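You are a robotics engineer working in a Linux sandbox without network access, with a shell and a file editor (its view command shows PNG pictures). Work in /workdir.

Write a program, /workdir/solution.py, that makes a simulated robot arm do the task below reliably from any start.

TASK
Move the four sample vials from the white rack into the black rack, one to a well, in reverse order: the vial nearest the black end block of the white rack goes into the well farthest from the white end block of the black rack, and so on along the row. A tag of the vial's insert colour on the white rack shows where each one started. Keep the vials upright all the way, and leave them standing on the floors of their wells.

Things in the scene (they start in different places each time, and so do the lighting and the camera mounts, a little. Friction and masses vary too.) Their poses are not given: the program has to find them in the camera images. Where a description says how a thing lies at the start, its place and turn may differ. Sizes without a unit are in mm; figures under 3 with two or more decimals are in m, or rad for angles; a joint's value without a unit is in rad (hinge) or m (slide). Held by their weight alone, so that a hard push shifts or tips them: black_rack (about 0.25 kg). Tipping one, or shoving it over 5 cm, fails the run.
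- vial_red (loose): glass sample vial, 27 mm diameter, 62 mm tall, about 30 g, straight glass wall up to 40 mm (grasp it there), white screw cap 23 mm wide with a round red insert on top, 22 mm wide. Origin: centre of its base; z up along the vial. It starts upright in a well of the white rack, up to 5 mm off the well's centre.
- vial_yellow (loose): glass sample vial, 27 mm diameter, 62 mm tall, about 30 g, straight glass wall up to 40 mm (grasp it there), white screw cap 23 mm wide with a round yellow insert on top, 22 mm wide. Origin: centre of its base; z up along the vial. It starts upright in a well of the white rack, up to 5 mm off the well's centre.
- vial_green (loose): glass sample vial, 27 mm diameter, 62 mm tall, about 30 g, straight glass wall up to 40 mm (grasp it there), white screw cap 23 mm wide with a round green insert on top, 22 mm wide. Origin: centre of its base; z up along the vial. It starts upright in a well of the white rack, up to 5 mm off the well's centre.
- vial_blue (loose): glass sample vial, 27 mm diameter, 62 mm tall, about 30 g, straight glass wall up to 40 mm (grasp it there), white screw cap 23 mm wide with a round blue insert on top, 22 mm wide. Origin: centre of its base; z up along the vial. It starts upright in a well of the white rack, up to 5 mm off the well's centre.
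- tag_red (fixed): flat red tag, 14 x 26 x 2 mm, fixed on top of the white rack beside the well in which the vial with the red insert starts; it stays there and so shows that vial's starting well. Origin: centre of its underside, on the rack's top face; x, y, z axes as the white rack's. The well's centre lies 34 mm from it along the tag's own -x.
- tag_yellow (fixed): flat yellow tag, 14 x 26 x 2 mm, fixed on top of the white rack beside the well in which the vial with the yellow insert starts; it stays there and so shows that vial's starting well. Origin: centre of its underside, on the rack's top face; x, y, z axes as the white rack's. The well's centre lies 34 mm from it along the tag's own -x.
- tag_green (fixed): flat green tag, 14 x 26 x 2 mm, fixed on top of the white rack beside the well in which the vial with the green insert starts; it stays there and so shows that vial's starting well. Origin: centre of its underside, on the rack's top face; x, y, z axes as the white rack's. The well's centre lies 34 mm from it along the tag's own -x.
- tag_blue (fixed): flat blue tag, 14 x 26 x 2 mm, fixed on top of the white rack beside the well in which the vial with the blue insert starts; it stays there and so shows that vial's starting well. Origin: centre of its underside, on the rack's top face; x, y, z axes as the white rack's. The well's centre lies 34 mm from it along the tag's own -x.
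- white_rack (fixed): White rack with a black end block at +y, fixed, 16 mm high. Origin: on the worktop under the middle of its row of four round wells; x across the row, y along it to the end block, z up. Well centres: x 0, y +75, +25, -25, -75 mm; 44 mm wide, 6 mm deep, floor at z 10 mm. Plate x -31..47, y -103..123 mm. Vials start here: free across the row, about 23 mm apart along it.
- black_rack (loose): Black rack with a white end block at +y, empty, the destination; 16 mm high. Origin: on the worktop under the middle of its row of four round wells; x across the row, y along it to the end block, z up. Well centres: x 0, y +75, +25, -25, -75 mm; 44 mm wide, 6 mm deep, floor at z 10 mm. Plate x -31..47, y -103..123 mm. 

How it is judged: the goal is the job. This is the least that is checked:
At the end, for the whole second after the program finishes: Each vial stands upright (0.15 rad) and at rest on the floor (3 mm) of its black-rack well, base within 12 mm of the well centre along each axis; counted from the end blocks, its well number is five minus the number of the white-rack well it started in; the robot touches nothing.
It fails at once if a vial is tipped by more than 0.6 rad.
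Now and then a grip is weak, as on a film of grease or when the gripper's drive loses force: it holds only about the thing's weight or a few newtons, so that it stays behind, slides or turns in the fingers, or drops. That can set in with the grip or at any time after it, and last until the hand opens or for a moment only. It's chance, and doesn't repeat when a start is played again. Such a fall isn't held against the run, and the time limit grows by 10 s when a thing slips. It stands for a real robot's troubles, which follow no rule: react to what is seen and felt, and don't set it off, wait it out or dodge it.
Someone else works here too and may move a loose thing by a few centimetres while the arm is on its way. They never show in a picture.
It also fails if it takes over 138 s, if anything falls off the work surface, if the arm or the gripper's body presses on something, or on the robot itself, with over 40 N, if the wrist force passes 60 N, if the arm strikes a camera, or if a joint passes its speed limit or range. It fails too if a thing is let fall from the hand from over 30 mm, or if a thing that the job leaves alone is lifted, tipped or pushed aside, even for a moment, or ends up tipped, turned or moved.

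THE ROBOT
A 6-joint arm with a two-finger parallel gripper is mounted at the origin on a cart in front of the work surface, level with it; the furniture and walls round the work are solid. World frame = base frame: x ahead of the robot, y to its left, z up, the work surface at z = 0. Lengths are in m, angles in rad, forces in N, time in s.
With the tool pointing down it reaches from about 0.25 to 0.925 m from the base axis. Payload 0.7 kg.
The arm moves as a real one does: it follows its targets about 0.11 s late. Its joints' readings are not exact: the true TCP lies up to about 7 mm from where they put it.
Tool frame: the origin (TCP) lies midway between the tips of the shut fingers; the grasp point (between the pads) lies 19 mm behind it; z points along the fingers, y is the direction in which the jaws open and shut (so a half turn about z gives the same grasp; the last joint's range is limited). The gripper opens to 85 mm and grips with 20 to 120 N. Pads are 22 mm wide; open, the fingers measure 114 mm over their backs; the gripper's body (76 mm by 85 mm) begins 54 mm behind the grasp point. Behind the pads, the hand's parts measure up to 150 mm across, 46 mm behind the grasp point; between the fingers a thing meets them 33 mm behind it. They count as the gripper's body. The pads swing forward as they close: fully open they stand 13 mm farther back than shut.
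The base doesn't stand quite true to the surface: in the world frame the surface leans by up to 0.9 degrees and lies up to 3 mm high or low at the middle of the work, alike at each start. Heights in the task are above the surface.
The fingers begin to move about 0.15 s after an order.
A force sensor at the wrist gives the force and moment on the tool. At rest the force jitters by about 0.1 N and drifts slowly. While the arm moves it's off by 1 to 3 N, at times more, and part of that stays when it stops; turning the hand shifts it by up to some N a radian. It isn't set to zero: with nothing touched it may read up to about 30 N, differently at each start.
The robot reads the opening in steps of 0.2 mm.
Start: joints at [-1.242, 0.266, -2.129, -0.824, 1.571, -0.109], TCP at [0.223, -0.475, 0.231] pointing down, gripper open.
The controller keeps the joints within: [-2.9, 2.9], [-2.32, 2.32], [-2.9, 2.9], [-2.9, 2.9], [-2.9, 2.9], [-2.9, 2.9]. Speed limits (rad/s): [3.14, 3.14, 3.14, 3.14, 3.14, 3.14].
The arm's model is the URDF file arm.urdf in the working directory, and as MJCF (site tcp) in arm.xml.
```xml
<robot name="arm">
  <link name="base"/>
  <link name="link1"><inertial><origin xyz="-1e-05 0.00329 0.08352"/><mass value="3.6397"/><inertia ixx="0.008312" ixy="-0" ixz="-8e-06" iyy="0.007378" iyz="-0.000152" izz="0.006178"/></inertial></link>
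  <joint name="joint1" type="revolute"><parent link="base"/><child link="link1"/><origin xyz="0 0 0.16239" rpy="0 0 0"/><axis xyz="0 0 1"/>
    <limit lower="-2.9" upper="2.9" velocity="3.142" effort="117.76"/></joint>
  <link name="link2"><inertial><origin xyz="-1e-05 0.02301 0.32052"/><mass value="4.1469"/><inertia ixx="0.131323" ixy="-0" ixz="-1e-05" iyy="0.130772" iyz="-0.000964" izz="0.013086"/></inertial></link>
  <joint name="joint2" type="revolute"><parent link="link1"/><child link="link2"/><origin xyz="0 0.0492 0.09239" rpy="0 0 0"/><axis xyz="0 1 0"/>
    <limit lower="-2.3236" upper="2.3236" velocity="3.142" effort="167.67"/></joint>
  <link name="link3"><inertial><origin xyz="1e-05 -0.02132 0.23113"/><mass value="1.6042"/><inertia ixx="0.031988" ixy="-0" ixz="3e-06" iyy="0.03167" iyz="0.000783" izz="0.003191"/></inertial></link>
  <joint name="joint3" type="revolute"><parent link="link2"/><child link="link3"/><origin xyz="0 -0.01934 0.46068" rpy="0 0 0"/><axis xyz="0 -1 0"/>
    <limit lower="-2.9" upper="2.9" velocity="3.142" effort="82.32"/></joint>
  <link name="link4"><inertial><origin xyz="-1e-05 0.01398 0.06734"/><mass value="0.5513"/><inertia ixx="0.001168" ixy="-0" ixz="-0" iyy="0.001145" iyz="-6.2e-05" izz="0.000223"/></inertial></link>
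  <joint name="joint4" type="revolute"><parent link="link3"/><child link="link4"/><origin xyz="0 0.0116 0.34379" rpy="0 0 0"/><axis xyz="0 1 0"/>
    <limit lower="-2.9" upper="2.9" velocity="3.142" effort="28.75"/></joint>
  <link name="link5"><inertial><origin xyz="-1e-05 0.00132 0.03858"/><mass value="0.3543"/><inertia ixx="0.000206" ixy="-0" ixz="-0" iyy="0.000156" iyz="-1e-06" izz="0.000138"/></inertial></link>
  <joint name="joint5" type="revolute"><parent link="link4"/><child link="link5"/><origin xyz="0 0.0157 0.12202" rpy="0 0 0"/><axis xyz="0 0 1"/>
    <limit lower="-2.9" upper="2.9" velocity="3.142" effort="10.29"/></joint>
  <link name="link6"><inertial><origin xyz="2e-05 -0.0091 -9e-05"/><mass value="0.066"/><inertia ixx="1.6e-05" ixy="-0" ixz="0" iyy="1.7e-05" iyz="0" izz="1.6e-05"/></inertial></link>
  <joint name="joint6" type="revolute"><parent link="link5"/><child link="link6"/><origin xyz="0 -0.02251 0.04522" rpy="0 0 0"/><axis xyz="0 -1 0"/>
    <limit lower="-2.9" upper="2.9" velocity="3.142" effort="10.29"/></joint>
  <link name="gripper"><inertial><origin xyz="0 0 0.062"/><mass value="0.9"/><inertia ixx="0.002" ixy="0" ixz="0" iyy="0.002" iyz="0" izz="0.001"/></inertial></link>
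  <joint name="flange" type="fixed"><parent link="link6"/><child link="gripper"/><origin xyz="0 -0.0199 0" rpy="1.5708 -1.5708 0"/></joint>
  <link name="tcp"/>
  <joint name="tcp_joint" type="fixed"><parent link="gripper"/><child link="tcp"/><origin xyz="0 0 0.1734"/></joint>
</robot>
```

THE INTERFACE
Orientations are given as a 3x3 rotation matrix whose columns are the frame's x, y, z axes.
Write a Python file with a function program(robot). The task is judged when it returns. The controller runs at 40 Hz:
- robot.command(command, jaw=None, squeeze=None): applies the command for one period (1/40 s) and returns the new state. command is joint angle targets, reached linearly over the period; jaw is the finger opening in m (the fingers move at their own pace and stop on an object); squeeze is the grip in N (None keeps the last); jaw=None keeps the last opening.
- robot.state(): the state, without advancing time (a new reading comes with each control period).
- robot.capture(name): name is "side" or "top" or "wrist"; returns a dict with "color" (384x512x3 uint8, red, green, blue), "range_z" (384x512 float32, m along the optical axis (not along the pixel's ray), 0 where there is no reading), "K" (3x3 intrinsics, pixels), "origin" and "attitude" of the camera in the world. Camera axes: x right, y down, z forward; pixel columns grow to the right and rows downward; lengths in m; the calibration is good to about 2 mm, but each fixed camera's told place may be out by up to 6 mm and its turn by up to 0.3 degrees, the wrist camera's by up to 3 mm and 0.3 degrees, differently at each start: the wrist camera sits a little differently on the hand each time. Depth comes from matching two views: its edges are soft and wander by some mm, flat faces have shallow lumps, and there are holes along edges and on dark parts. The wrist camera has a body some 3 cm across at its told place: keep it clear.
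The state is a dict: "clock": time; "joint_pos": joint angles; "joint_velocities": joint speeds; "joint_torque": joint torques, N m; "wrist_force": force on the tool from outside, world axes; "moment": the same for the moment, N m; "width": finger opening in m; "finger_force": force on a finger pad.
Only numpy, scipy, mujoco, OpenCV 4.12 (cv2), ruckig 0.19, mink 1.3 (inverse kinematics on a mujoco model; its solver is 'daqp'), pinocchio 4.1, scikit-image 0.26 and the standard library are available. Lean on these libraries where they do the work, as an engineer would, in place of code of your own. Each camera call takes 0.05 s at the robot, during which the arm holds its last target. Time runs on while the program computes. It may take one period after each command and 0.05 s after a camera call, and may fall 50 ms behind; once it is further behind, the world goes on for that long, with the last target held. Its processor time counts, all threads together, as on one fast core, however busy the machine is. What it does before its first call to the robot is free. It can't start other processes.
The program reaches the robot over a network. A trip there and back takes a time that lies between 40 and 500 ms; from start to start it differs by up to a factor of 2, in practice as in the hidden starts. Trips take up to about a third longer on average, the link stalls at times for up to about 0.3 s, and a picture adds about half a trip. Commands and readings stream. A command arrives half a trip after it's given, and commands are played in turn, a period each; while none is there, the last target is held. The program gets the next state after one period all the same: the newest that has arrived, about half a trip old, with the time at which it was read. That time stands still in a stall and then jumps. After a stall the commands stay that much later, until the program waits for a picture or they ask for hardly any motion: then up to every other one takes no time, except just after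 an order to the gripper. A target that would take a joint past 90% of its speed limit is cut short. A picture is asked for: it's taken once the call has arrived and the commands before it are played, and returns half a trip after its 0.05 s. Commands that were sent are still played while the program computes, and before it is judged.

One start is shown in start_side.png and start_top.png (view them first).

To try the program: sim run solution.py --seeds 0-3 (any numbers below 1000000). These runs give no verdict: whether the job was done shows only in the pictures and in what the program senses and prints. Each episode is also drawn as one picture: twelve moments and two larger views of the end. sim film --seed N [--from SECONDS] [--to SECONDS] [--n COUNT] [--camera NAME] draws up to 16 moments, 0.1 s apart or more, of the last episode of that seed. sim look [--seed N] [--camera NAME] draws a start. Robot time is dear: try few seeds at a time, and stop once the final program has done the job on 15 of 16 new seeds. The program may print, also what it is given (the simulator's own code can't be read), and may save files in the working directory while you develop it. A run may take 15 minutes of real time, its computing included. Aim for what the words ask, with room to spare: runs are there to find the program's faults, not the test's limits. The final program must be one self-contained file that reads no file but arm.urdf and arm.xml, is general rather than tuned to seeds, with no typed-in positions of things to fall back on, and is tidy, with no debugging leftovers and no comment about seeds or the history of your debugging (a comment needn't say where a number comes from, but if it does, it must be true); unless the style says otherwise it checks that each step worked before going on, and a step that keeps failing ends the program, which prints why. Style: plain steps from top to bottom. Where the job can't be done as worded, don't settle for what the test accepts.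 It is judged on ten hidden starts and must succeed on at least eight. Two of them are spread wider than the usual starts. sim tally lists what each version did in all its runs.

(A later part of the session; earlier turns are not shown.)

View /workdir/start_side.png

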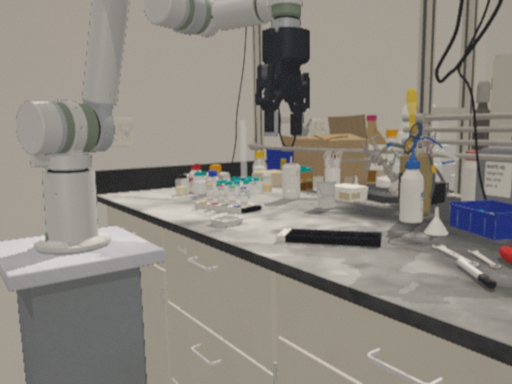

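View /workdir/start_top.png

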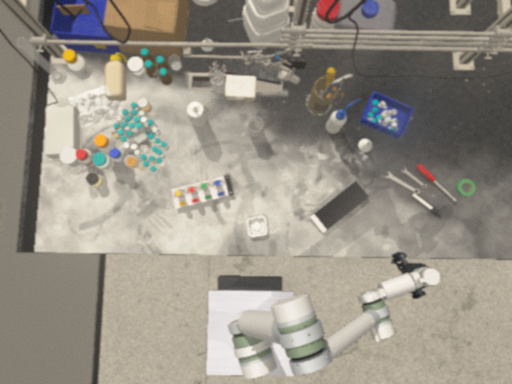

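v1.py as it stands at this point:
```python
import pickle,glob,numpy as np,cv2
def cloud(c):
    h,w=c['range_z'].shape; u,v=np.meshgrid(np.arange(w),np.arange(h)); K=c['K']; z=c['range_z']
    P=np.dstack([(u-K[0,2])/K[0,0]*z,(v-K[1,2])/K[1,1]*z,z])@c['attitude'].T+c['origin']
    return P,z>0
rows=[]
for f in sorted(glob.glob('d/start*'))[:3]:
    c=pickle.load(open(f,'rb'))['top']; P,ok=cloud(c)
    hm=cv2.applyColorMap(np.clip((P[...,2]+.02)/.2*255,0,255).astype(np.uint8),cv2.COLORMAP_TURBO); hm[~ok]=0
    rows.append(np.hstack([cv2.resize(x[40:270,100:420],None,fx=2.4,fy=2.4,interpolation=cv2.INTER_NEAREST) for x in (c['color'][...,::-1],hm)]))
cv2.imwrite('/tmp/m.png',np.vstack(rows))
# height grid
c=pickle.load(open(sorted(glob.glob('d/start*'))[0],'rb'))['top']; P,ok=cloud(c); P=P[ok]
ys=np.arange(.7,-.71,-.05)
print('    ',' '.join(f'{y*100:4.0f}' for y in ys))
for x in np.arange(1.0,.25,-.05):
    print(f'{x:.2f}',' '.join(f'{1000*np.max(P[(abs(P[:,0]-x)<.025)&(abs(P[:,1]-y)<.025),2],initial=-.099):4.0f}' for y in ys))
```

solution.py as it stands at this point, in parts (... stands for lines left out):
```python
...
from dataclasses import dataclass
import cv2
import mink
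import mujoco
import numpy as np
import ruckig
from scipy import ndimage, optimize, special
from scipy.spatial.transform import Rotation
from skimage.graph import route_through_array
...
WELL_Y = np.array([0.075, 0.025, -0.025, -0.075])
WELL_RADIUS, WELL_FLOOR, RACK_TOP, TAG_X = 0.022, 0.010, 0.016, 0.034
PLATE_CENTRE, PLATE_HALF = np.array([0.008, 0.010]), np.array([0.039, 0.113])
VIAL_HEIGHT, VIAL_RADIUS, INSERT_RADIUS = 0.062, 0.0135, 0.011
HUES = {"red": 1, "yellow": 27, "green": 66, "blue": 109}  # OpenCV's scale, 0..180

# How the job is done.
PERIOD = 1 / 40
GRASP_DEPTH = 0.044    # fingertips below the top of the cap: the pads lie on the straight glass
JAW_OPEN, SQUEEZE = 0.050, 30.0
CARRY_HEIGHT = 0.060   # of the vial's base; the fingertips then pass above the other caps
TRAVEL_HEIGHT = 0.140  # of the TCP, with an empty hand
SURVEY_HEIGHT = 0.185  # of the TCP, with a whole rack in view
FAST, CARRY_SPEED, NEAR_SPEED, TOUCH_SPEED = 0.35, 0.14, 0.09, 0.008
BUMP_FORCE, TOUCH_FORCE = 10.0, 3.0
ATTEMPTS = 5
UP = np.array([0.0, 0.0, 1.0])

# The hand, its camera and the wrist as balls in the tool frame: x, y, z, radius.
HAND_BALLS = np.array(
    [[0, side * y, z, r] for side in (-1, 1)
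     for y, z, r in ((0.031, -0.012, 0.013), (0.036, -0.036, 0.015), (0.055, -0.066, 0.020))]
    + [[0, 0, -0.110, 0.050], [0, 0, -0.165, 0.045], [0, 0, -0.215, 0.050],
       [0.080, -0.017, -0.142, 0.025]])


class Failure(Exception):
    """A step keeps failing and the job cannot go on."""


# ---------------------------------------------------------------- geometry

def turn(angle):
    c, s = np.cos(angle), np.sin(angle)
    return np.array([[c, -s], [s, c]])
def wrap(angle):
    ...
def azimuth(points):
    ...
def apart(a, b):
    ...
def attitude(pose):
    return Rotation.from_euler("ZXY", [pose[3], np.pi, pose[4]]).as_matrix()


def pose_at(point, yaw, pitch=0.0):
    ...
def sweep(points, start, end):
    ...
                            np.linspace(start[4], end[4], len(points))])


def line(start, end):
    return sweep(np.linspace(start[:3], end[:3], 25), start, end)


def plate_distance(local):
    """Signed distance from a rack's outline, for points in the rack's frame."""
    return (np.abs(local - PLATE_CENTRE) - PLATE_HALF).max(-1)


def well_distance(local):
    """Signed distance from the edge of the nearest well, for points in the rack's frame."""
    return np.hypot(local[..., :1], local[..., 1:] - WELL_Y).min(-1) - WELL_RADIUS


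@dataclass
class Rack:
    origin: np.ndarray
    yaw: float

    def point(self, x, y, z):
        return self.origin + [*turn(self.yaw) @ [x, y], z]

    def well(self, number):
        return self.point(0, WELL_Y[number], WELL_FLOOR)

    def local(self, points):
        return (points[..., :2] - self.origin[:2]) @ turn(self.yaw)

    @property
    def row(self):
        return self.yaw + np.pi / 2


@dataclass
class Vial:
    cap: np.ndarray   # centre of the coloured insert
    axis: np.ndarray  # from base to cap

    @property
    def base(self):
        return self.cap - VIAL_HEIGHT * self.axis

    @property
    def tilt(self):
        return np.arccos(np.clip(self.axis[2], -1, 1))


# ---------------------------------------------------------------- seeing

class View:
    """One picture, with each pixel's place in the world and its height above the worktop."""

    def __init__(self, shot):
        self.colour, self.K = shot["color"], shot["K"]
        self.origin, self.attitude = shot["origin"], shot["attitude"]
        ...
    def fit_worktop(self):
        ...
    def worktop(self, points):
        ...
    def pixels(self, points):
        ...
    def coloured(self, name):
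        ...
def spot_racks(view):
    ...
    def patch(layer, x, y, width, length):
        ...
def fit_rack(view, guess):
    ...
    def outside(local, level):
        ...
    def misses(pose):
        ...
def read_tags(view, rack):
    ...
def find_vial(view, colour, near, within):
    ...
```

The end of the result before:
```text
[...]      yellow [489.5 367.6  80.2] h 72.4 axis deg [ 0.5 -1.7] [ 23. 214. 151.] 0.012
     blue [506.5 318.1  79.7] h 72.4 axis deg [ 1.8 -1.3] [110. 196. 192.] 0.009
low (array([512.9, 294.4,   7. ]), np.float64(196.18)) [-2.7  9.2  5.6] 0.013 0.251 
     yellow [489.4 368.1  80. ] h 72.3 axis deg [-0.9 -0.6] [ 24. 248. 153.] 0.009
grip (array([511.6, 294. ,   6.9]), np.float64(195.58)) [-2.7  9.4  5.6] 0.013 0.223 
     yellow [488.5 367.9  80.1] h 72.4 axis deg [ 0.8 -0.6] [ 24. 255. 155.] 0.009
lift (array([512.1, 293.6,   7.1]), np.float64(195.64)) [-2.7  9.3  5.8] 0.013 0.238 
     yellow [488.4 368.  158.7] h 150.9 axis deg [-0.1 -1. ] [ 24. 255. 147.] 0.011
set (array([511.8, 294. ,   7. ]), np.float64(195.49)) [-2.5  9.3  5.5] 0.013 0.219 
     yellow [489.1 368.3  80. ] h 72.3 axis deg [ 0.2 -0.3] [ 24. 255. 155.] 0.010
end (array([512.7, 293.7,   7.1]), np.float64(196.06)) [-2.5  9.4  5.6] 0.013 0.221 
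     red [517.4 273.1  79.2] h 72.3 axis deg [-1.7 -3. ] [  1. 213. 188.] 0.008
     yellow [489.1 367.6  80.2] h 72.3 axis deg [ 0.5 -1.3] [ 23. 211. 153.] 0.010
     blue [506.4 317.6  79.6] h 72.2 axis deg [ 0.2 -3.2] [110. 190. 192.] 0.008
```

```bash
cd /workdir; python - <<'E'
s=open('solution.py').read()
s=s.replace('''    return Rotation.from_euler("ZXY", [pose[3], np.pi, pose[4]]).as_matrix()''','''    """Rotation matrix of a tool pose, or of each of several."""
    yaw, pitch = pose[..., 3], pose[..., 4]
    return Rotation.from_euler("ZXY", np.stack([yaw, np.full_like(yaw, np.pi), pitch], -1)).as_matrix()''')
s=s.replace('''def plate_distance(local):''','''def rounded(corners, radius):
    """Points every 2 mm along a polyline, its corners smoothed over about the radius."""
    run = np.r_[0, np.cumsum(np.linalg.norm(np.diff(corners, axis=0), axis=1))]
    steps = np.linspace(0, run[-1], int(run[-1] / 0.002) + 2)
    points = np.column_stack([np.interp(steps, run, column) for column in np.transpose(corners)])
    pad = int(radius / 0.0005) + 1
    padded = np.pad(points, ((pad, pad), (0, 0)), "reflect", reflect_type="odd")
    return ndimage.gaussian_filter1d(padded, radius / 0.002, axis=0)[pad:-pad]


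def plate_distance(local):''')
s=s.replace('''class Failure(Exception):
    """A step keeps failing and the job cannot go on."""
''','''class Setback(Exception):
    """A step went wrong; the vial is made safe and tried again."""


class Failure(Exception):
    """A step keeps failing and the job cannot go on."""
''')
s=s.replace('JAW_OPEN, SQUEEZE = 0.050, 30.0','JAW_OPEN, SQUEEZE = 0.050, 22.0')
s=s.replace('''TRAVEL_HEIGHT = 0.140  # of the TCP, with an empty hand
''','''HOVER = 0.016          # of the vial's base over its place, for the last look
''')
s=s.replace('''# ---------------------------------------------------------------- seeing
''','''@dataclass
class Grip:
    base: np.ndarray  # of the held vial, in the tool frame
    pitch: float      # of the tool, to hold the vial upright

    def poses(self, base_poses):
        """Tool poses that put the vial's base where the given poses put the TCP."""
        poses = np.array(base_poses)
        poses[..., :3] -= attitude(poses) @ self.base
        return poses

    def pose(self, base, yaw):
        return self.poses(pose_at(base, yaw, self.pitch))


# ---------------------------------------------------------------- seeing
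''')
s+='''

class Bench:
    """What is known of the worktop: the racks, the vials' caps and a height map of the rest."""

    CELL = 0.005

    def __init__(self, white, black):
        self.white, self.black, self.caps = white, black, {}
        self.cells = np.moveaxis(np.mgrid[0.2:0.95:self.CELL, -0.7:0.7:self.CELL], 0, -1)
        self.clutter = np.full(self.cells.shape[:2], np.nan)

    def index(self, points):
        index = np.rint((points[..., :2] - self.cells[0, 0]) / self.CELL).astype(int)
        return tuple(np.clip(index, 0, np.array(self.clutter.shape) - 1).T)

    def on_racks(self, points, margin):
        return np.minimum(*(plate_distance(rack.local(points))
                            for rack in (self.white, self.black))) < margin

    def add(self, view, usable, noise):
        """Enter the usable pixels of a picture; what is lower than the noise is bare worktop."""
        height = cv2.medianBlur(np.where(view.valid, view.height, 0).astype(np.float32), 5)
        usable = usable & view.valid & (height > -0.03) & (np.abs(view.height - height) < 0.015)
        points, height = view.points[usable], height[usable]
        height[(height < noise) | self.on_racks(points, 0.012)] = 0
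        np.fmax.at(self.clutter, self.index(points), height)

    def heights(self, colour):
        """Height map of all but one vial. Cells never seen count as holding something low."""
        heights = np.nan_to_num(self.clutter, nan=RACK_TOP)
        heights[self.on_racks(self.cells, 0)] = RACK_TOP
        for other, cap in self.caps.items():
            if other != colour:
                heights[apart(self.cells, cap) < VIAL_RADIUS + 0.002] = WELL_FLOOR + VIAL_HEIGHT
        return heights

    def room(self, taken):
        return ndimage.distance_transform_edt(~taken) * self.CELL

    def clearance(self, poses, heights):
        """The least gap between the hand, at any of the poses, and the things on the worktop."""
        balls = poses[:, None, :3] + HAND_BALLS[:, :3] @ attitude(poses).transpose(0, 2, 1)
        balls, radii = balls.reshape(-1, 1, 3), np.tile(HAND_BALLS[:, 3], len(poses))
        low, high = balls.min(0)[0] - 0.07, balls.max(0)[0] + 0.07
        near = (heights > max(0.025, low[2])) & ((self.cells > low[:2]) & (self.cells < high[:2])).all(2)
        gaps = np.hypot(apart(balls, self.cells[near]), np.maximum(balls[..., 2] - heights[near], 0))
        return (gaps - radii[:, None]).min(initial=1.0)

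    def route(self, start, goal, colour):
        """A way for a carried vial: round what is tall, and over bare worktop where it can."""
        heights = self.heights(colour)
        cost = 1.0 + 2 * (self.room(heights > 0) < 0.025)
        for taller, wanted in ((0.035, 0.06), (0.11, 0.11)):
            cost += 150 * np.maximum(1 - self.room(heights > taller) / wanted, 0) ** 2
        steps = np.array(route_through_array(cost, self.index(start), self.index(goal))[0])
        flat = np.vstack([start[:2], self.cells[tuple(steps[1:-1].T)], goal[:2]])
        return rounded(np.column_stack([flat, np.linspace(start[2], goal[2], len(flat))]), 0.012)

    def free_spot(self, view, near, colour):
        """The nearest place on the worktop with room to stand a vial and grasp it again."""
        heights = self.heights(colour)
        free = ((self.room(heights > 0) > 0.035) & (self.room(heights > 0.035) > 0.05)
                & (self.room(heights > 0.09) > 0.11))
        spot = self.cells[free][apart(self.cells[free], near).argmin()]
        return np.array([*spot, view.worktop(spot)])


# ---------------------------------------------------------------- moving

class Arm:
    """Streams smooth tool paths to the robot and keeps its latest readings."""

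    def __init__(self, robot):
        self.robot = robot
        model = mujoco.MjModel.from_xml_path("arm.xml")
        self.target, self.sensed = mink.Configuration(model), mink.Configuration(model)
        self.task = mink.FrameTask("tcp", "site", position_cost=1.0, orientation_cost=0.3)
        self.jaw = None
        self.state = robot.state()
        self.target.update(self.state["joint_pos"])
        x_axis = self.target.data.site_xmat[0].reshape(3, 3)[:, 0]
        self.pose = pose_at(self.tcp(), azimuth(x_axis))

    def tcp(self):
        """Where the joint readings put the TCP."""
        self.sensed.update(self.state["joint_pos"])
        return self.sensed.data.site_xpos[0].copy()

    def lift_force(self):
        return self.state["wrist_force"][2]

    def solve(self, configuration, pose):
        """Step the joints on to a nearby pose; False if it is out of reach."""
        self.task.set_target(mink.SE3.from_rotation_and_translation(
            mink.SO3.from_matrix(attitude(pose)), pose[:3]))
        for _ in range(2):
            configuration.integrate_inplace(mink.solve_ik(configuration, [self.task], 1.0, "daqp", 1e-8), 1.0)
        return np.linalg.norm(self.task.compute_error(configuration)) < 0.003

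    def tick(self, pose=None):
        if pose is not None:
            if not self.solve(self.target, pose):
                raise Failure(f"the arm cannot reach {pose.round(3)}")
            self.pose = pose
        self.state = self.robot.command(self.target.q, jaw=self.jaw, squeeze=SQUEEZE)

    def wait(self, done, seconds):
        for _ in range(round(seconds / PERIOD)):
            self.tick()
            if done():
                return True
        return False

    def settle(self, alarm=lambda: None):
        """Wait until the arm has caught up with its target, or the alarm has something to say."""
        self.wait(lambda: alarm() or (np.linalg.norm(self.tcp() - self.pose[:3]) < 0.0015
                                      and np.abs(self.state["joint_velocities"]).max() < 0.015), 1.0)

    def follow(self, poses, speed, alarm=lambda: None):
        """Move through the poses. If the alarm names a trouble, brake and raise it as a Setback."""
        poses = np.vstack([self.pose, poses])
        steps = np.diff(poses, axis=0)
        lever = speed / 1.1  # keeps turning under 1.1 rad/s
        lengths = np.maximum(np.linalg.norm(steps[:, :3], axis=1), lever * np.abs(steps[:, 3:]).max(1))
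        run = np.r_[0, np.cumsum(lengths + 1e-9)]
        planner, order, now = ruckig.Ruckig(1, PERIOD), ruckig.InputParameter(1), ruckig.OutputParameter(1)
        order.current_position, order.target_position = [0.0], [run[-1]]
        order.max_velocity, order.max_acceleration, order.max_jerk = [speed], [0.8], [6.0]
        trouble, result = None, ruckig.Result.Working
        while result == ruckig.Result.Working:
            result = planner.update(order, now)
            now.pass_to_input(order)
            self.tick(np.array([np.interp(now.new_position[0], run, column) for column in poses.T]))
            trouble = trouble or alarm()
            if trouble:
                order.control_interface = ruckig.ControlInterface.Velocity
        if trouble:
            raise Setback(trouble)

    def move(self, pose, speed, alarm=lambda: None):
        self.follow(line(self.pose, pose), speed, alarm)

    def rise(self, distance, speed, alarm=lambda: None):
        self.move(self.pose + [0, 0, distance, 0, 0], speed, alarm)

    def look(self):
        self.settle()
        return View(self.robot.capture("wrist"))

    def open(self):
        self.jaw = JAW_OPEN
        if not self.wait(lambda: self.state["width"] > JAW_OPEN - 0.005, 2.5):
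            raise Failure("the gripper does not open")

    def slipping(self):
        if self.state["width"] < 2 * VIAL_RADIUS - 0.003:
            return "the glass has left the fingers"
        if self.state["finger_force"] < SQUEEZE / 2:
            return "the grip is weak"
        return None

    def bump_alarm(self):
        """An alarm for the hand meeting something from above, from now on."""
        rest = self.lift_force()
        return lambda: "the hand met something" if self.lift_force() - rest > BUMP_FORCE else None

    def feel_down(self, depth):
        """Sink slowly until something carries the load, or by the depth; True on contact."""
        self.settle()
        rest, lowest = self.lift_force(), self.pose[2] - depth
        for _ in range(round((depth / TOUCH_SPEED + 1.5) / PERIOD)):
            lead = self.tcp()[2] - self.pose[2]
            if self.lift_force() - rest > TOUCH_FORCE:
                self.tick(self.pose + [0, 0, np.clip(lead, 0, 0.001), 0, 0])
                return True
            # Never run far ahead of the readings: they stand still when the link stalls.
            if lead < 0.0025 and self.pose[2] > lowest:
                self.tick(self.pose - [0, 0, TOUCH_SPEED * PERIOD, 0, 0])
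            else:
                self.tick()
        return False


def choose_yaw(arm, bench, colour, point, row):
    """A heading that leaves the hand room at a point: jaws across the row, and little turning."""
    heights = bench.heights(colour)
    twists = wrap(row + np.radians(np.arange(0, 360, 15)) - azimuth(point))

    def merit(yaw):
        return (min(bench.clearance(pose_at(point, yaw)[None], heights), 0.012)
                - 0.01 * abs(np.sin(yaw - row)) - 0.0003 * abs(yaw - arm.pose[3]))

    return max(azimuth(point) + twists[np.abs(twists) < TWIST_LIMIT], key=merit)


def travel(arm, bench, goal):
    """Bring the hand to a pose, in an arch over whatever stands between."""
    if apart(arm.pose, goal) < 0.03 and abs(arm.pose[3] - goal[3]) < 0.5:
        arm.move(goal, FAST)
        return
    heights, arches = bench.heights(None), []
    for level in (0.13, 0.2, 0.3):
        corners = [arm.pose[:3], [*arm.pose[:2], max(level, arm.pose[2])],
                   [*goal[:2], max(level, goal[2])], goal[:3]]
        arches.append(sweep(rounded(corners, 0.025), arm.pose, goal))
        if bench.clearance(arches[-1][::10], heights) > 0.01:
            break
    else:
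        arches.sort(key=lambda arch: round(bench.clearance(arch[::10], heights), 3) - 0.001 * arch[:, 2].max())
    arm.follow(arches[-1], FAST)


def look_down_on(arm, bench, point, yaw, height=SURVEY_HEIGHT):
    """Take a picture with the point in the middle of the part that the fingers leave free."""
    travel(arm, bench, pose_at([*point[:2] - turn(yaw) @ [0.04, 0.01], height], yaw))
    return arm.look()


# ---------------------------------------------------------------- steps

def survey_rack(arm, bench, name):
    """Look at a whole rack from above and note where it is. Returns the picture."""
    for attempt in range(3):
        guess = getattr(bench, name)
        middle = guess.point(*PLATE_CENTRE, WELL_FLOOR + VIAL_HEIGHT + 0.02)
        yaw = choose_yaw(arm, bench, None, middle, guess.row)
        view = look_down_on(arm, bench, middle, yaw, SURVEY_HEIGHT + 0.04 * attempt)
        rack = fit_rack(view, guess)
        if rack is not None:
            setattr(bench, name, rack)
            return view
    raise Failure(f"the {name} rack is not where the overhead camera saw it")


def note_clutter(arm, bench, view):
    rows = np.arange(len(view.valid))[:, None]
    bench.add(view, rows < view.pixels(arm.pose[:3])[1] - 20, noise=0.007)


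def check_black_rack(arm, bench, view):
    """Bring the black rack's pose up to date, from this picture or else from a fuller one."""
    rack = fit_rack(view, bench.black)
    if rack is None:
        pose = arm.pose
        arm.rise(0.06, NEAR_SPEED)
        survey_rack(arm, bench, "black")
        travel(arm, bench, pose + [0, 0, 0.06, 0, 0])
        arm.move(pose, NEAR_SPEED)
    else:
        bench.black = rack
    for colour, cap in bench.caps.items():
        vial = find_vial(view, colour, cap, 0.06)
        if vial is not None:
            bench.caps[colour] = vial.cap


def search(arm, bench, colour):
    """Look from higher up for a vial that is not where it was expected."""
    for height in (SURVEY_HEIGHT, 0.3):
        view = look_down_on(arm, bench, bench.caps[colour], arm.pose[3], height)
        vial = find_vial(view, colour, bench.caps[colour], 0.2)
        if vial is not None:
            return vial
    raise Failure(f"the {colour} vial is not to be seen standing near where it last was")


def inspect(arm, bench, colour):
    """Hold the open hand just over a vial and measure it. Returns the vial and the picture."""
    arm.jaw = JAW_OPEN
    for _ in range(4):
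        cap = bench.caps[colour]
        rack = min(bench.white, bench.black, key=lambda rack: plate_distance(rack.local(cap)))
        yaw = choose_yaw(arm, bench, colour, cap - GRASP_DEPTH * UP, rack.row)
        travel(arm, bench, pose_at(cap + 0.025 * UP, yaw))
        view = arm.look()
        vial = find_vial(view, colour, cap, 0.08)
        bench.caps[colour] = (vial or search(arm, bench, colour)).cap
        if vial is not None and apart(vial.cap, cap) < 0.012:
            return vial, view
    raise Failure(f"the {colour} vial is never where it was just seen")


def seated(vial, well):
    return apart(vial.base, well) < 0.0095 and abs(vial.base[2] - well[2]) < 0.0025 and vial.tilt < 0.13


def grasp(arm, vial):
    """Sink round a standing vial and close on its glass."""
    glass = vial.cap - 0.034 * vial.axis
    arm.move(pose_at([*glass[:2], arm.pose[2] - 0.01], arm.pose[3]), NEAR_SPEED)
    arm.move(pose_at([*glass[:2], vial.cap[2] - GRASP_DEPTH], arm.pose[3]), NEAR_SPEED, arm.bump_alarm())
    close(arm)


def close(arm):
    arm.settle()
    arm.jaw = 0.0
    arm.wait(lambda: arm.state["width"] < 2 * VIAL_RADIUS + 0.002, 1.5)
    arm.wait(lambda: not arm.slipping(), 0.3)
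    if arm.slipping() or arm.state["width"] > 2 * VIAL_RADIUS + 0.002:
        raise Setback(arm.slipping() or "the fingers closed on something too wide")


def read_grip(arm, view, colour):
    """How the vial sits in the hand, or None if it is not there."""
    vial = find_vial(view, colour, arm.pose, 0.06)
    if vial is None or not 0.015 < arm.state["width"] < 0.035:
        return None
    to_tool = attitude(arm.pose).T
    cap, axis = to_tool @ (vial.cap - arm.pose[:3]), to_tool @ vial.axis
    if cap[2] > 0.003:
        return None
    pitch = np.arctan2(axis[0], -axis[2])
    pitch *= abs(pitch) > 0.05  # less than this is noise
    return Grip(cap + VIAL_HEIGHT * np.array([-np.sin(pitch), 0, np.cos(pitch)]), pitch)


def check_grip(arm, view, colour):
    """The grip, provided that it is good enough to go on to a well with."""
    grip = read_grip(arm, view, colour)
    if grip is None:
        raise Setback("the vial is not in the hand")
    if abs(grip.pitch) > 0.3:
        raise Setback("the vial has turned in the fingers")
    return grip


def held_base(arm, grip):
    return arm.pose[:3] + attitude(arm.pose) @ grip.base


def carry(arm, bench, colour, grip, goal, yaw, short=0.0, alarm=lambda: None):
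    """Carry the vial at a level height to over a point of the worktop, or stop short of it."""
    base, level = held_base(arm, grip), goal[2] + CARRY_HEIGHT
    if base[2] < level - 0.012 or abs(arm.pose[4] - grip.pitch) > 0.02:
        arm.move(grip.pose([*base[:2], max(level, base[2])], arm.pose[3]), NEAR_SPEED, alarm)
    base = held_base(arm, grip)
    points = bench.route(base, goal + CARRY_HEIGHT * UP, colour)
    points = points[apart(points, goal) >= short]
    if len(points) > 1:
        poses = sweep(points, pose_at(base, *arm.pose[3:]), pose_at(points[-1], yaw, grip.pitch))
        arm.follow(grip.poses(poses), CARRY_SPEED, alarm)


def touch_down(arm, grip, spot):
    """From just over a spot, stand the vial on it."""
    arm.move(grip.pose(spot + 0.009 * UP, arm.pose[3]), NEAR_SPEED)
    arm.move(grip.pose(spot + 0.004 * UP, arm.pose[3]), 0.02, arm.bump_alarm())
    arm.feel_down(0.007)


def put_in_well(arm, bench, colour, number):
    """Carry the held vial to its well, looking at the rack again on the way, and stand it there."""
    grip = check_grip(arm, arm.look(), colour)
    for _ in range(3):
        well = bench.black.well(number)
        yaw = choose_yaw(arm, bench, colour, well + (VIAL_HEIGHT - GRASP_DEPTH) * UP, bench.black.row)
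        carry(arm, bench, colour, grip, well - WELL_FLOOR * UP, yaw, 0.075, arm.slipping)
        view = arm.look()
        grip = check_grip(arm, view, colour)
        check_black_rack(arm, bench, view)

        well = bench.black.well(number)
        yaw = choose_yaw(arm, bench, colour, well + (VIAL_HEIGHT - GRASP_DEPTH) * UP, bench.black.row)
        carry(arm, bench, colour, grip, well - WELL_FLOOR * UP, yaw, 0.0, arm.slipping)
        arm.move(grip.pose(well + HOVER * UP, yaw), NEAR_SPEED, arm.slipping)
        view = arm.look()
        grip = check_grip(arm, view, colour)
        check_black_rack(arm, bench, view)

        if apart(bench.black.well(number), well) < 0.008:
            touch_down(arm, grip, bench.black.well(number))
            return
    raise Setback("the black rack keeps moving")


def put_aside(arm, bench, colour, wells):
    """Stand a badly held vial at the nearest safe place. Does nothing if the hand has lost it."""
    view = arm.look()
    grip = read_grip(arm, view, colour)
    if grip is None:
        return
    base = held_base(arm, grip)
    spots = [bench.free_spot(view, base, colour)] + (wells if abs(grip.pitch) < 0.3 else [])
    spot = min(spots, key=lambda spot: apart(spot, base))
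    if apart(spot, base) > 0.008:
        carry(arm, bench, colour, grip, np.array([*spot[:2], view.worktop(spot)]), arm.pose[3])
    elif base[2] < spot[2] + 0.003 and abs(grip.pitch - arm.pose[4]) < 0.13:
        return
    arm.move(grip.pose(spot + HOVER * UP, arm.pose[3]), 0.06)
    grip = read_grip(arm, arm.look(), colour)
    if grip is not None:
        touch_down(arm, grip, spot)


def let_go(arm, bench, colour):
    """Open the hand, note where the vial should now be, and back away along the fingers."""
    if arm.state["width"] > 0.015:
        arm.open()
    bench.caps[colour] = np.array([*arm.pose[:2], WELL_FLOOR + VIAL_HEIGHT])
    back = max(0.1 - arm.pose[2], 0.02) * attitude(arm.pose)[:, 2]
    arm.move(arm.pose - [*back, 0, 0], 0.15)


def transfer(arm, bench, colour, home, number):
    """Get one vial from wherever it is into its well of the black rack."""
    for attempt in range(ATTEMPTS + 1):
        vial, view = inspect(arm, bench, colour)
        if plate_distance(bench.black.local(vial.cap)) < 0.03:
            check_black_rack(arm, bench, view)
        if seated(vial, bench.black.well(number)):
            return
        if attempt == ATTEMPTS:
            raise Failure(f"the {colour} vial is not in its well after {ATTEMPTS} tries")
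        try:
            grasp(arm, vial)
            arm.rise(view.worktop(vial.base) + CARRY_HEIGHT - vial.base[2], NEAR_SPEED, arm.slipping)
            put_in_well(arm, bench, colour, number)
        except Setback as setback:
            print(f"{arm.state['clock']:.1f} s, {colour} vial: {setback}; trying again")
            put_aside(arm, bench, colour, [bench.white.well(home), bench.black.well(number)])
        let_go(arm, bench, colour)


def do_job(robot):
    arm = Arm(robot)

    # Find both racks, and what stands tall, from overhead.
    for _ in range(3):
        view = View(robot.capture("top"))
        white, black = spot_racks(view)
        if white and black:
            break
    else:
        raise Failure("the overhead camera does not show both racks")
    bench = Bench(white, black)
    bench.add(view, (apart(view.points, arm.pose) > 0.15) & (view.points[..., 0] > 0.25), noise=0.025)

    # Look closely at the black rack, the way between the racks, and the white rack.
    note_clutter(arm, bench, survey_rack(arm, bench, "black"))
    between = (bench.white.origin + bench.black.origin) / 2
    note_clutter(arm, bench, look_down_on(arm, bench, between, azimuth(between), 0.25))
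    for _ in range(3):
        view = survey_rack(arm, bench, "white")
        colours = read_tags(view, bench.white)
        if colours:
            break
    else:
        raise Failure("the four tags cannot be told apart")
    note_clutter(arm, bench, view)
    for home, colour in enumerate(colours):
        cap = bench.white.well(home) + VIAL_HEIGHT * UP
        vial = find_vial(view, colour, cap, 0.08)
        bench.caps[colour] = cap if vial is None else vial.cap

    # Move the vials in reverse order, then check the whole rack and put right what is not.
    to_do = colours
    for _ in range(3):
        for colour in to_do:
            home = colours.index(colour)
            transfer(arm, bench, colour, home, 3 - home)
        view = survey_rack(arm, bench, "black")
        to_do = []
        for number, colour in enumerate(reversed(colours)):
            well = bench.black.well(number)
            vial = find_vial(view, colour, well, 0.08)
            if vial is None or not seated(vial, well):
                to_do.append(colour)
        if not to_do:
            print("Done. Black rack from its end block:", ", ".join(reversed(colours)))
            return
    raise Failure("the last check keeps finding vials out of place: " + ", ".join(to_do))


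def program(robot):
    try:
        do_job(robot)
    except (Failure, Setback) as reason:
        print("Stopped:", reason)
'''
s=s.replace('ATTEMPTS = 5\n','TWIST_LIMIT = 2.55     # of the yaw from the arm\'s own heading; keeps the last joint in its range\nATTEMPTS = 5\n')
open('solution.py','w').write(s)
E
cat > dev_tail.py <<'E'

import pickle as _pk, time as _tm, inspect as _in
_inspect = None
class _Rec:
    def __init__(s,r): s.r=r; s.log=[]; s.shots=[]
    def state(s): return s.r.state()
    def command(s,q,**k):
        st=s.r.command(q,**k); s.log.append((np.array(q),k,st)); return st
    def capture(s,n):
        c=s.r.capture(n); d=dict(c); d['range_z']=c['range_z']; d['t']=s.r.state()['clock']; d['name']=n; s.shots.append(d); return c
def _trace(name,rec):
    f=globals()[name]
    def g(*a,**k):
        t=rec.r.state()['clock']; r=f(*a,**k)
        if name=='seated': print(f'  {t:.1f} seated {r} off {((a[0].base-a[1])*1e3).round(1)} tilt {a[0].tilt:.3f}')
        elif name=='read_grip': print(f'  {t:.1f} grip',r and ((r.base*1e3).round(1),round(float(r.pitch),3)))
        elif name=='fit_rack': print(f'  {t:.1f} rack',r and ((r.origin*1e3).round(1),round(float(r.yaw),3)))
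        else: print(f'  {t:.1f}-{rec.r.state()["clock"]:.1f} {name}')
        return r
    globals()[name]=g
_program=program
def program(robot):
    rec=_Rec(robot)
    for n in ('seated','read_grip','fit_rack','grasp','touch_down','put_aside','search'): _trace(n,rec)
    try: _program(rec)
    finally:
        fn=f'd/run_{int(_tm.time()*10)%10000000}.pkl'; _pk.dump((rec.log,rec.shots),open(fn,'wb')); print(fn)
E
sed -i 's/, inspect as _in//; /^_inspect/d' dev_tail.py
cat solution.py dev_tail.py > dev.py; sim run dev.py --seeds 0-0
```

```text
seed 0: ran (71.6 s, 4.72 s of it while the program computed)
  peaks (forces smoothed over 0.04 s; joint_speed as a share of its limit): {'wrist_N': 9.07, 'joint_speed': 0.5}
  printed:
      3.7 rack (array([640.4, -87.7,  -0. ]), 1.442)
      7.8 rack (array([618.6, 198.7,   3.5]), 3.245)
      9.4 seated False off [-91.  216.6   3.2] tilt 0.011
      9.4-11.4 grasp
      12.6 grip (array([ 1.2,  3.4, 17.4]), 0.0)
      14.6 grip (array([ 0.9,  2.5, 16.7]), 0.0)
      14.6 rack (array([640.4, -88.4,   0. ]), 1.439)
      16.8 grip (array([ 1.3,  3.7, 17.9]), 0.0)
      16.8 rack (array([ 6.407e+02, -8.820e+01,  5.000e-01]), 1.434)
      17.0-18.5 touch_down
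      20.6 rack (array([ 6.399e+02, -8.870e+01,  4.000e-01]), 1.443)
      20.7 seated True off [-0.4  1.2  0.3] tilt 0.014
      23.0 seated False off [-42.7 265.1   3.5] tilt 0.013
      23.0-25.1 grasp
      26.3 grip (array([ 0.4,  3.4, 17.1]), 0.0)
      29.1 grip (array([ 0.9,  2.5, 17.9]), 0.0)
      29.1 rack (array([ 6.403e+02, -8.850e+01, -2.000e-01]), 1.444)
      31.2 grip (array([ 0.7,  3.5, 17.7]), 0.0)
      31.2 rack (array([ 6.405e+02, -8.850e+01,  3.000e-01]), 1.439)
      31.4-33.1 touch_down
      35.3 rack (array([ 6.397e+02, -8.840e+01,  3.000e-01]), 1.443)
      35.5 seated True off [0.6 1.7 0.6] tilt 0.015
      37.6 seated False off [-1.000e-01  3.078e+02  4.300e+00] tilt 0.006
      37.6-39.6 grasp
    40.1 s, yellow vial: the grip is weak; trying again
      40.5 grip (array([ 1.4,  3. , 40. ]), 0.0)
      40.1-40.5 put_aside
      42.2 seated False off [ -2.7 306.2   4.3] tilt 0.004
      42.2-44.1 grasp
      45.4 grip (array([ 0.8,  3.4, 17.3]), 0.0)
      48.1 grip (array([ 0.5,  3.4, 16.8]), 0.0)
      48.1 rack (array([ 6.401e+02, -8.800e+01, -3.000e-01]), 1.445)
      50.2 grip (array([ 0.9,  3.7, 17.8]), 0.0)
      50.3 rack (array([ 6.405e+02, -8.840e+01,  2.000e-01]), 1.442)
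      50.4-52.0 touch_down
      53.9 rack (array([ 6.401e+02, -8.830e+01,  1.000e-01]), 1.446)
      54.1 seated True off [-0.1  1.   0.7] tilt 0.006
      56.2 seated False off [ 43.1 353.1   5.2] tilt 0.027
      56.2-58.1 grasp
      59.3 grip (array([ 1.7,  3.5, 17.6]), 0.0)
      62.5 grip (array([ 2. ,  2.2, 17.5]), 0.0)
      62.5 rack (array([ 6.404e+02, -8.770e+01, -5.000e-01]), 1.445)
      64.7 grip (array([ 2.1,  3.9, 18. ]), 0.0)
      64.7 rack (array([640.3, -88.1,   0. ]), 1.444)
      64.9-66.4 touch_down
      68.5 rack (array([640.1, -87.9,  -0. ]), 1.441)
      68.6 seated True off [-0.4  0.9  0.9] tilt 0.021
      70.0 rack (array([639.9, -87.5,  -0. ]), 1.443)
      70.1 seated True off [-1.5  1.8  1. ] tilt 0.034
      70.1 seated True off [-0.5  0.6  0.7] tilt 0.006
      70.1 seated True off [-1.   3.   0.5] tilt 0.042
      70.1 seated True off [-2.9  1.1  0.4] tilt 0.037
    Done. Black rack from its end block: blue, yellow, green, red
    d/run_2185506.pkl
seed 0 drawn, picture: /workdir/pics/film_9_0.png
1 run
```

View /workdir/pics/film_9_0.png

```bash
cd /workdir; cat > v4.py <<'E'
import pickle,sys,numpy as np,mujoco,cv2
log,shots=pickle.load(open(sys.argv[1],'rb')); a,b=map(float,sys.argv[2:4])
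m=mujoco.MjModel.from_xml_path('arm.xml'); d=mujoco.MjData(m)
def fk(q): d.qpos[:]=q; mujoco.mj_kinematics(m,d); return (d.site_xpos[0]*1e3).round(1)
for q,k,s in log[::int(sys.argv[4]) if len(sys.argv)>4 else 2]:
    if a<s['clock']<b: print(f"{s['clock']:.2f} cmd {fk(q)} is {fk(s['joint_pos'])} jaw {k['jaw']} w {s['width']*1e3:.1f} ff {s['finger_force']:.1f} F {s['wrist_force'].round(1)}")
ims=[]
for c in shots:
    if a<c['t']<b:
        im=c['color'][...,::-1].copy(); cv2.putText(im,f"{c['t']:.1f}",(5,20),0,.6,(0,0,255)); ims.append(im)
ims=ims[:12]
while len(ims)%3: ims.append(ims[0]*0)
if ims: cv2.imwrite('/tmp/m.png',np.vstack([np.hstack(ims[i:i+3]) for i in range(0,len(ims),3)]))
E
python v4.py d/run_2185506.pkl 39.2 41.2 2;  python v4.py d/run_2185506.pkl 40 55 10000
```

View /tmp/m.png

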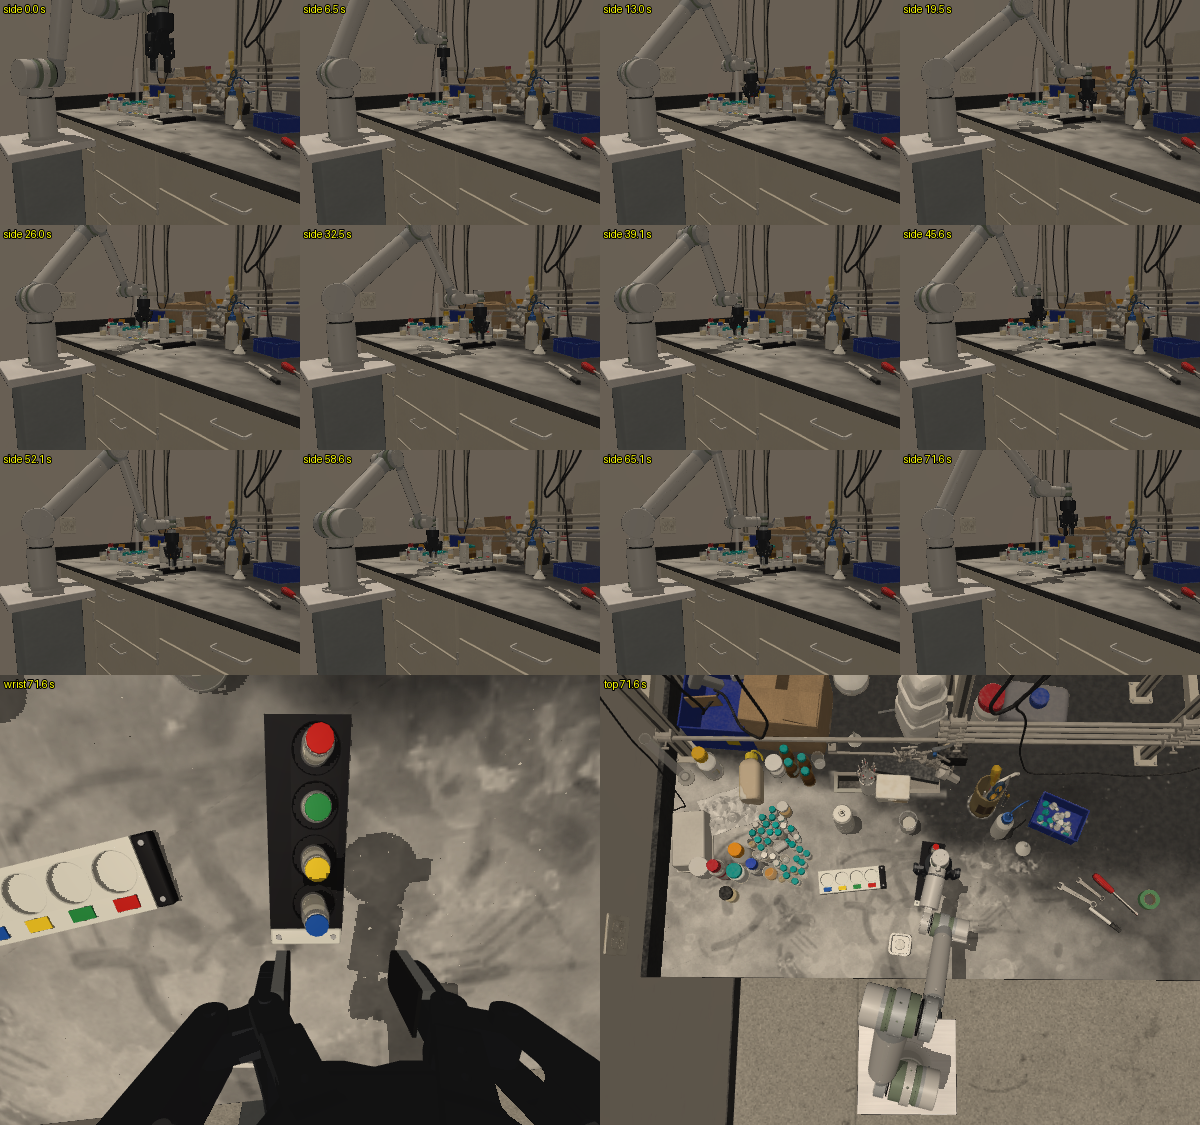

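```text
39.23 cmd [614.8 222.4  32.5] is [614.4 222.4  31.9] jaw 0.0 w 50.0 ff 0.0 F [  8.9  13.3 -22.9]
39.27 cmd [614.8 222.4  32.5] is [614.4 222.4  31.9] jaw 0.0 w 50.0 ff 0.0 F [  9.1  13.3 -23.1]
39.33 cmd [614.8 222.4  32.5] is [614.4 222.4  31.9] jaw 0.0 w 50.0 ff 0.0 F [  9.1  13.3 -23.1]
39.38 cmd [614.8 222.4  32.5] is [614.4 222.4  31.9] jaw 0.0 w 50.0 ff 0.0 F [  9.1  13.4 -22.8]
39.42 cmd [614.8 222.4  32.5] is [614.4 222.4  31.9] jaw 0.0 w 45.3 ff 0.0 F [  9.1  13.3 -23.2]
39.48 cmd [614.8 222.4  32.5] is [614.4 222.4  31.9] jaw 0.0 w 36.8 ff 0.0 F [  9.2  13.4 -22.9]
39.52 cmd [614.8 222.4  32.5] is [614.4 222.4  32. ] jaw 0.0 w 29.2 ff 0.0 F [  9.   13.3 -22.9]
39.58 cmd [614.8 222.4  32.5] is [614.5 222.5  32. ] jaw 0.0 w 25.6 ff 24.4 F [  9.5  13.5 -21.9]
39.62 cmd [614.8 222.4  32.7] is [614.5 222.5  32. ] jaw 0.0 w 25.6 ff 24.3 F [  9.6  13.5 -22.1]
39.67 cmd [614.8 222.4  33.5] is [614.5 222.5  32. ] jaw 0.0 w 25.6 ff 24.3 F [  9.5  13.5 -22.1]
39.72 cmd [614.8 222.4  35.9] is [614.5 222.5  32. ] jaw 0.0 w 25.6 ff 24.3 F [  9.3  13.4 -22.1]
39.77 cmd [614.8 222.4  39.6] is [614.5 222.5  32. ] jaw 0.0 w 25.9 ff 17.7 F [  9.3  13.4 -22.7]
39.83 cmd [614.8 222.4  44. ] is [614.5 222.5  32. ] jaw 0.0 w 26.5 ff 2.2 F [  9.5  13.3 -23.4]
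39.88 cmd [614.8 222.4  48.3] is [614.2 222.4  32.8] jaw 0.0 w 26.5 ff 1.0 F [  9.4  13.2 -24.1]
39.92 cmd [614.8 222.4  51.9] is [613.9 222.3  35.2] jaw 0.0 w 26.5 ff 0.8 F [  9.4  13.  -23.8]
39.98 cmd [614.8 222.4  53.9] is [614.  222.3  40.2] jaw 0.0 w 26.5 ff 0.5 F [  9.2  13.4 -23.7]
40.02 cmd [614.8 222.4  54.5] is [614.2 222.4  44.4] jaw 0.0 w 26.5 ff 0.8 F [  8.9  13.4 -23.6]
40.08 cmd [614.8 222.4  54.6] is [614.5 222.4  49.1] jaw 0.0 w 26.3 ff 1.0 F [  8.5  13.1 -22.8]
40.13 cmd [614.8 222.4  54.6] is [614.7 222.5  52.9] jaw 0.0 w 26.1 ff 1.1 F [  9.1  13.2 -22.7]
40.18 cmd [614.8 222.4  54.6] is [614.8 222.5  54.5] jaw 0.0 w 25.6 ff 1.0 F [  9.6  13.2 -22.6]
40.23 cmd [614.8 222.4  54.6] is [614.7 222.5  54.9] jaw 0.0 w 25.2 ff 1.1 F [  9.5  13.  -22.4]
40.52 cmd [614.8 222.4  54.6] is [614.4 222.4  54.7] jaw 0.05 w 25.4 ff 0.9 F [  9.4  13.2 -22.6]
40.58 cmd [614.8 222.4  54.6] is [614.4 222.4  54.7] jaw 0.05 w 25.4 ff 0.9 F [  9.7  13.2 -22.3]
40.62 cmd [614.8 222.4  54.6] is [614.4 222.4  54.7] jaw 0.05 w 25.4 ff 0.9 F [  9.4  13.2 -22.5]
40.67 cmd [614.8 222.4  54.6] is [614.4 222.4  54.7] jaw 0.05 w 25.4 ff 0.9 F [  9.3  13.2 -22.6]
40.73 cmd [614.8 222.4  54.6] is [614.3 222.4  54.6] jaw 0.05 w 29.0 ff 0.0 F [  9.2  13.2 -23.1]
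40.78 cmd [614.8 222.4  54.6] is [614.3 222.4  54.6] jaw 0.05 w 37.5 ff 0.0 F [  9.3  13.2 -23.2]
40.83 cmd [614.8 222.4  54.6] is [614.3 222.4  54.6] jaw 0.05 w 43.7 ff 0.0 F [  9.1  13.2 -23.3]
40.88 cmd [614.8 222.4  54.6] is [614.3 222.4  54.6] jaw 0.05 w 49.5 ff 0.0 F [  8.9  13.3 -22.8]
40.93 cmd [614.8 222.4  55. ] is [614.3 222.4  54.6] jaw 0.05 w 50.0 ff 0.0 F [  9.2  13.2 -23. ]
40.98 cmd [614.8 222.4  56.5] is [614.3 222.4  54.6] jaw 0.05 w 50.0 ff 0.0 F [  9.2  13.2 -23.2]
41.03 cmd [614.8 222.4  59.9] is [614.3 222.4  54.6] jaw 0.05 w 50.0 ff 0.0 F [  9.1  13.3 -22.9]
41.08 cmd [614.8 222.4  65.1] is [614.1 222.3  54.5] jaw 0.05 w 50.0 ff 0.0 F [  9.2  13.1 -23.1]
41.12 cmd [614.8 222.4  71.7] is [613.6 222.2  54.5] jaw 0.05 w 50.0 ff 0.0 F [  9.1  13.3 -23.7]
41.17 cmd [614.8 222.4  78.9] is [613.  222.1  56.3] jaw 0.05 w 50.0 ff 0.0 F [  9.5  13.1 -23.9]
```

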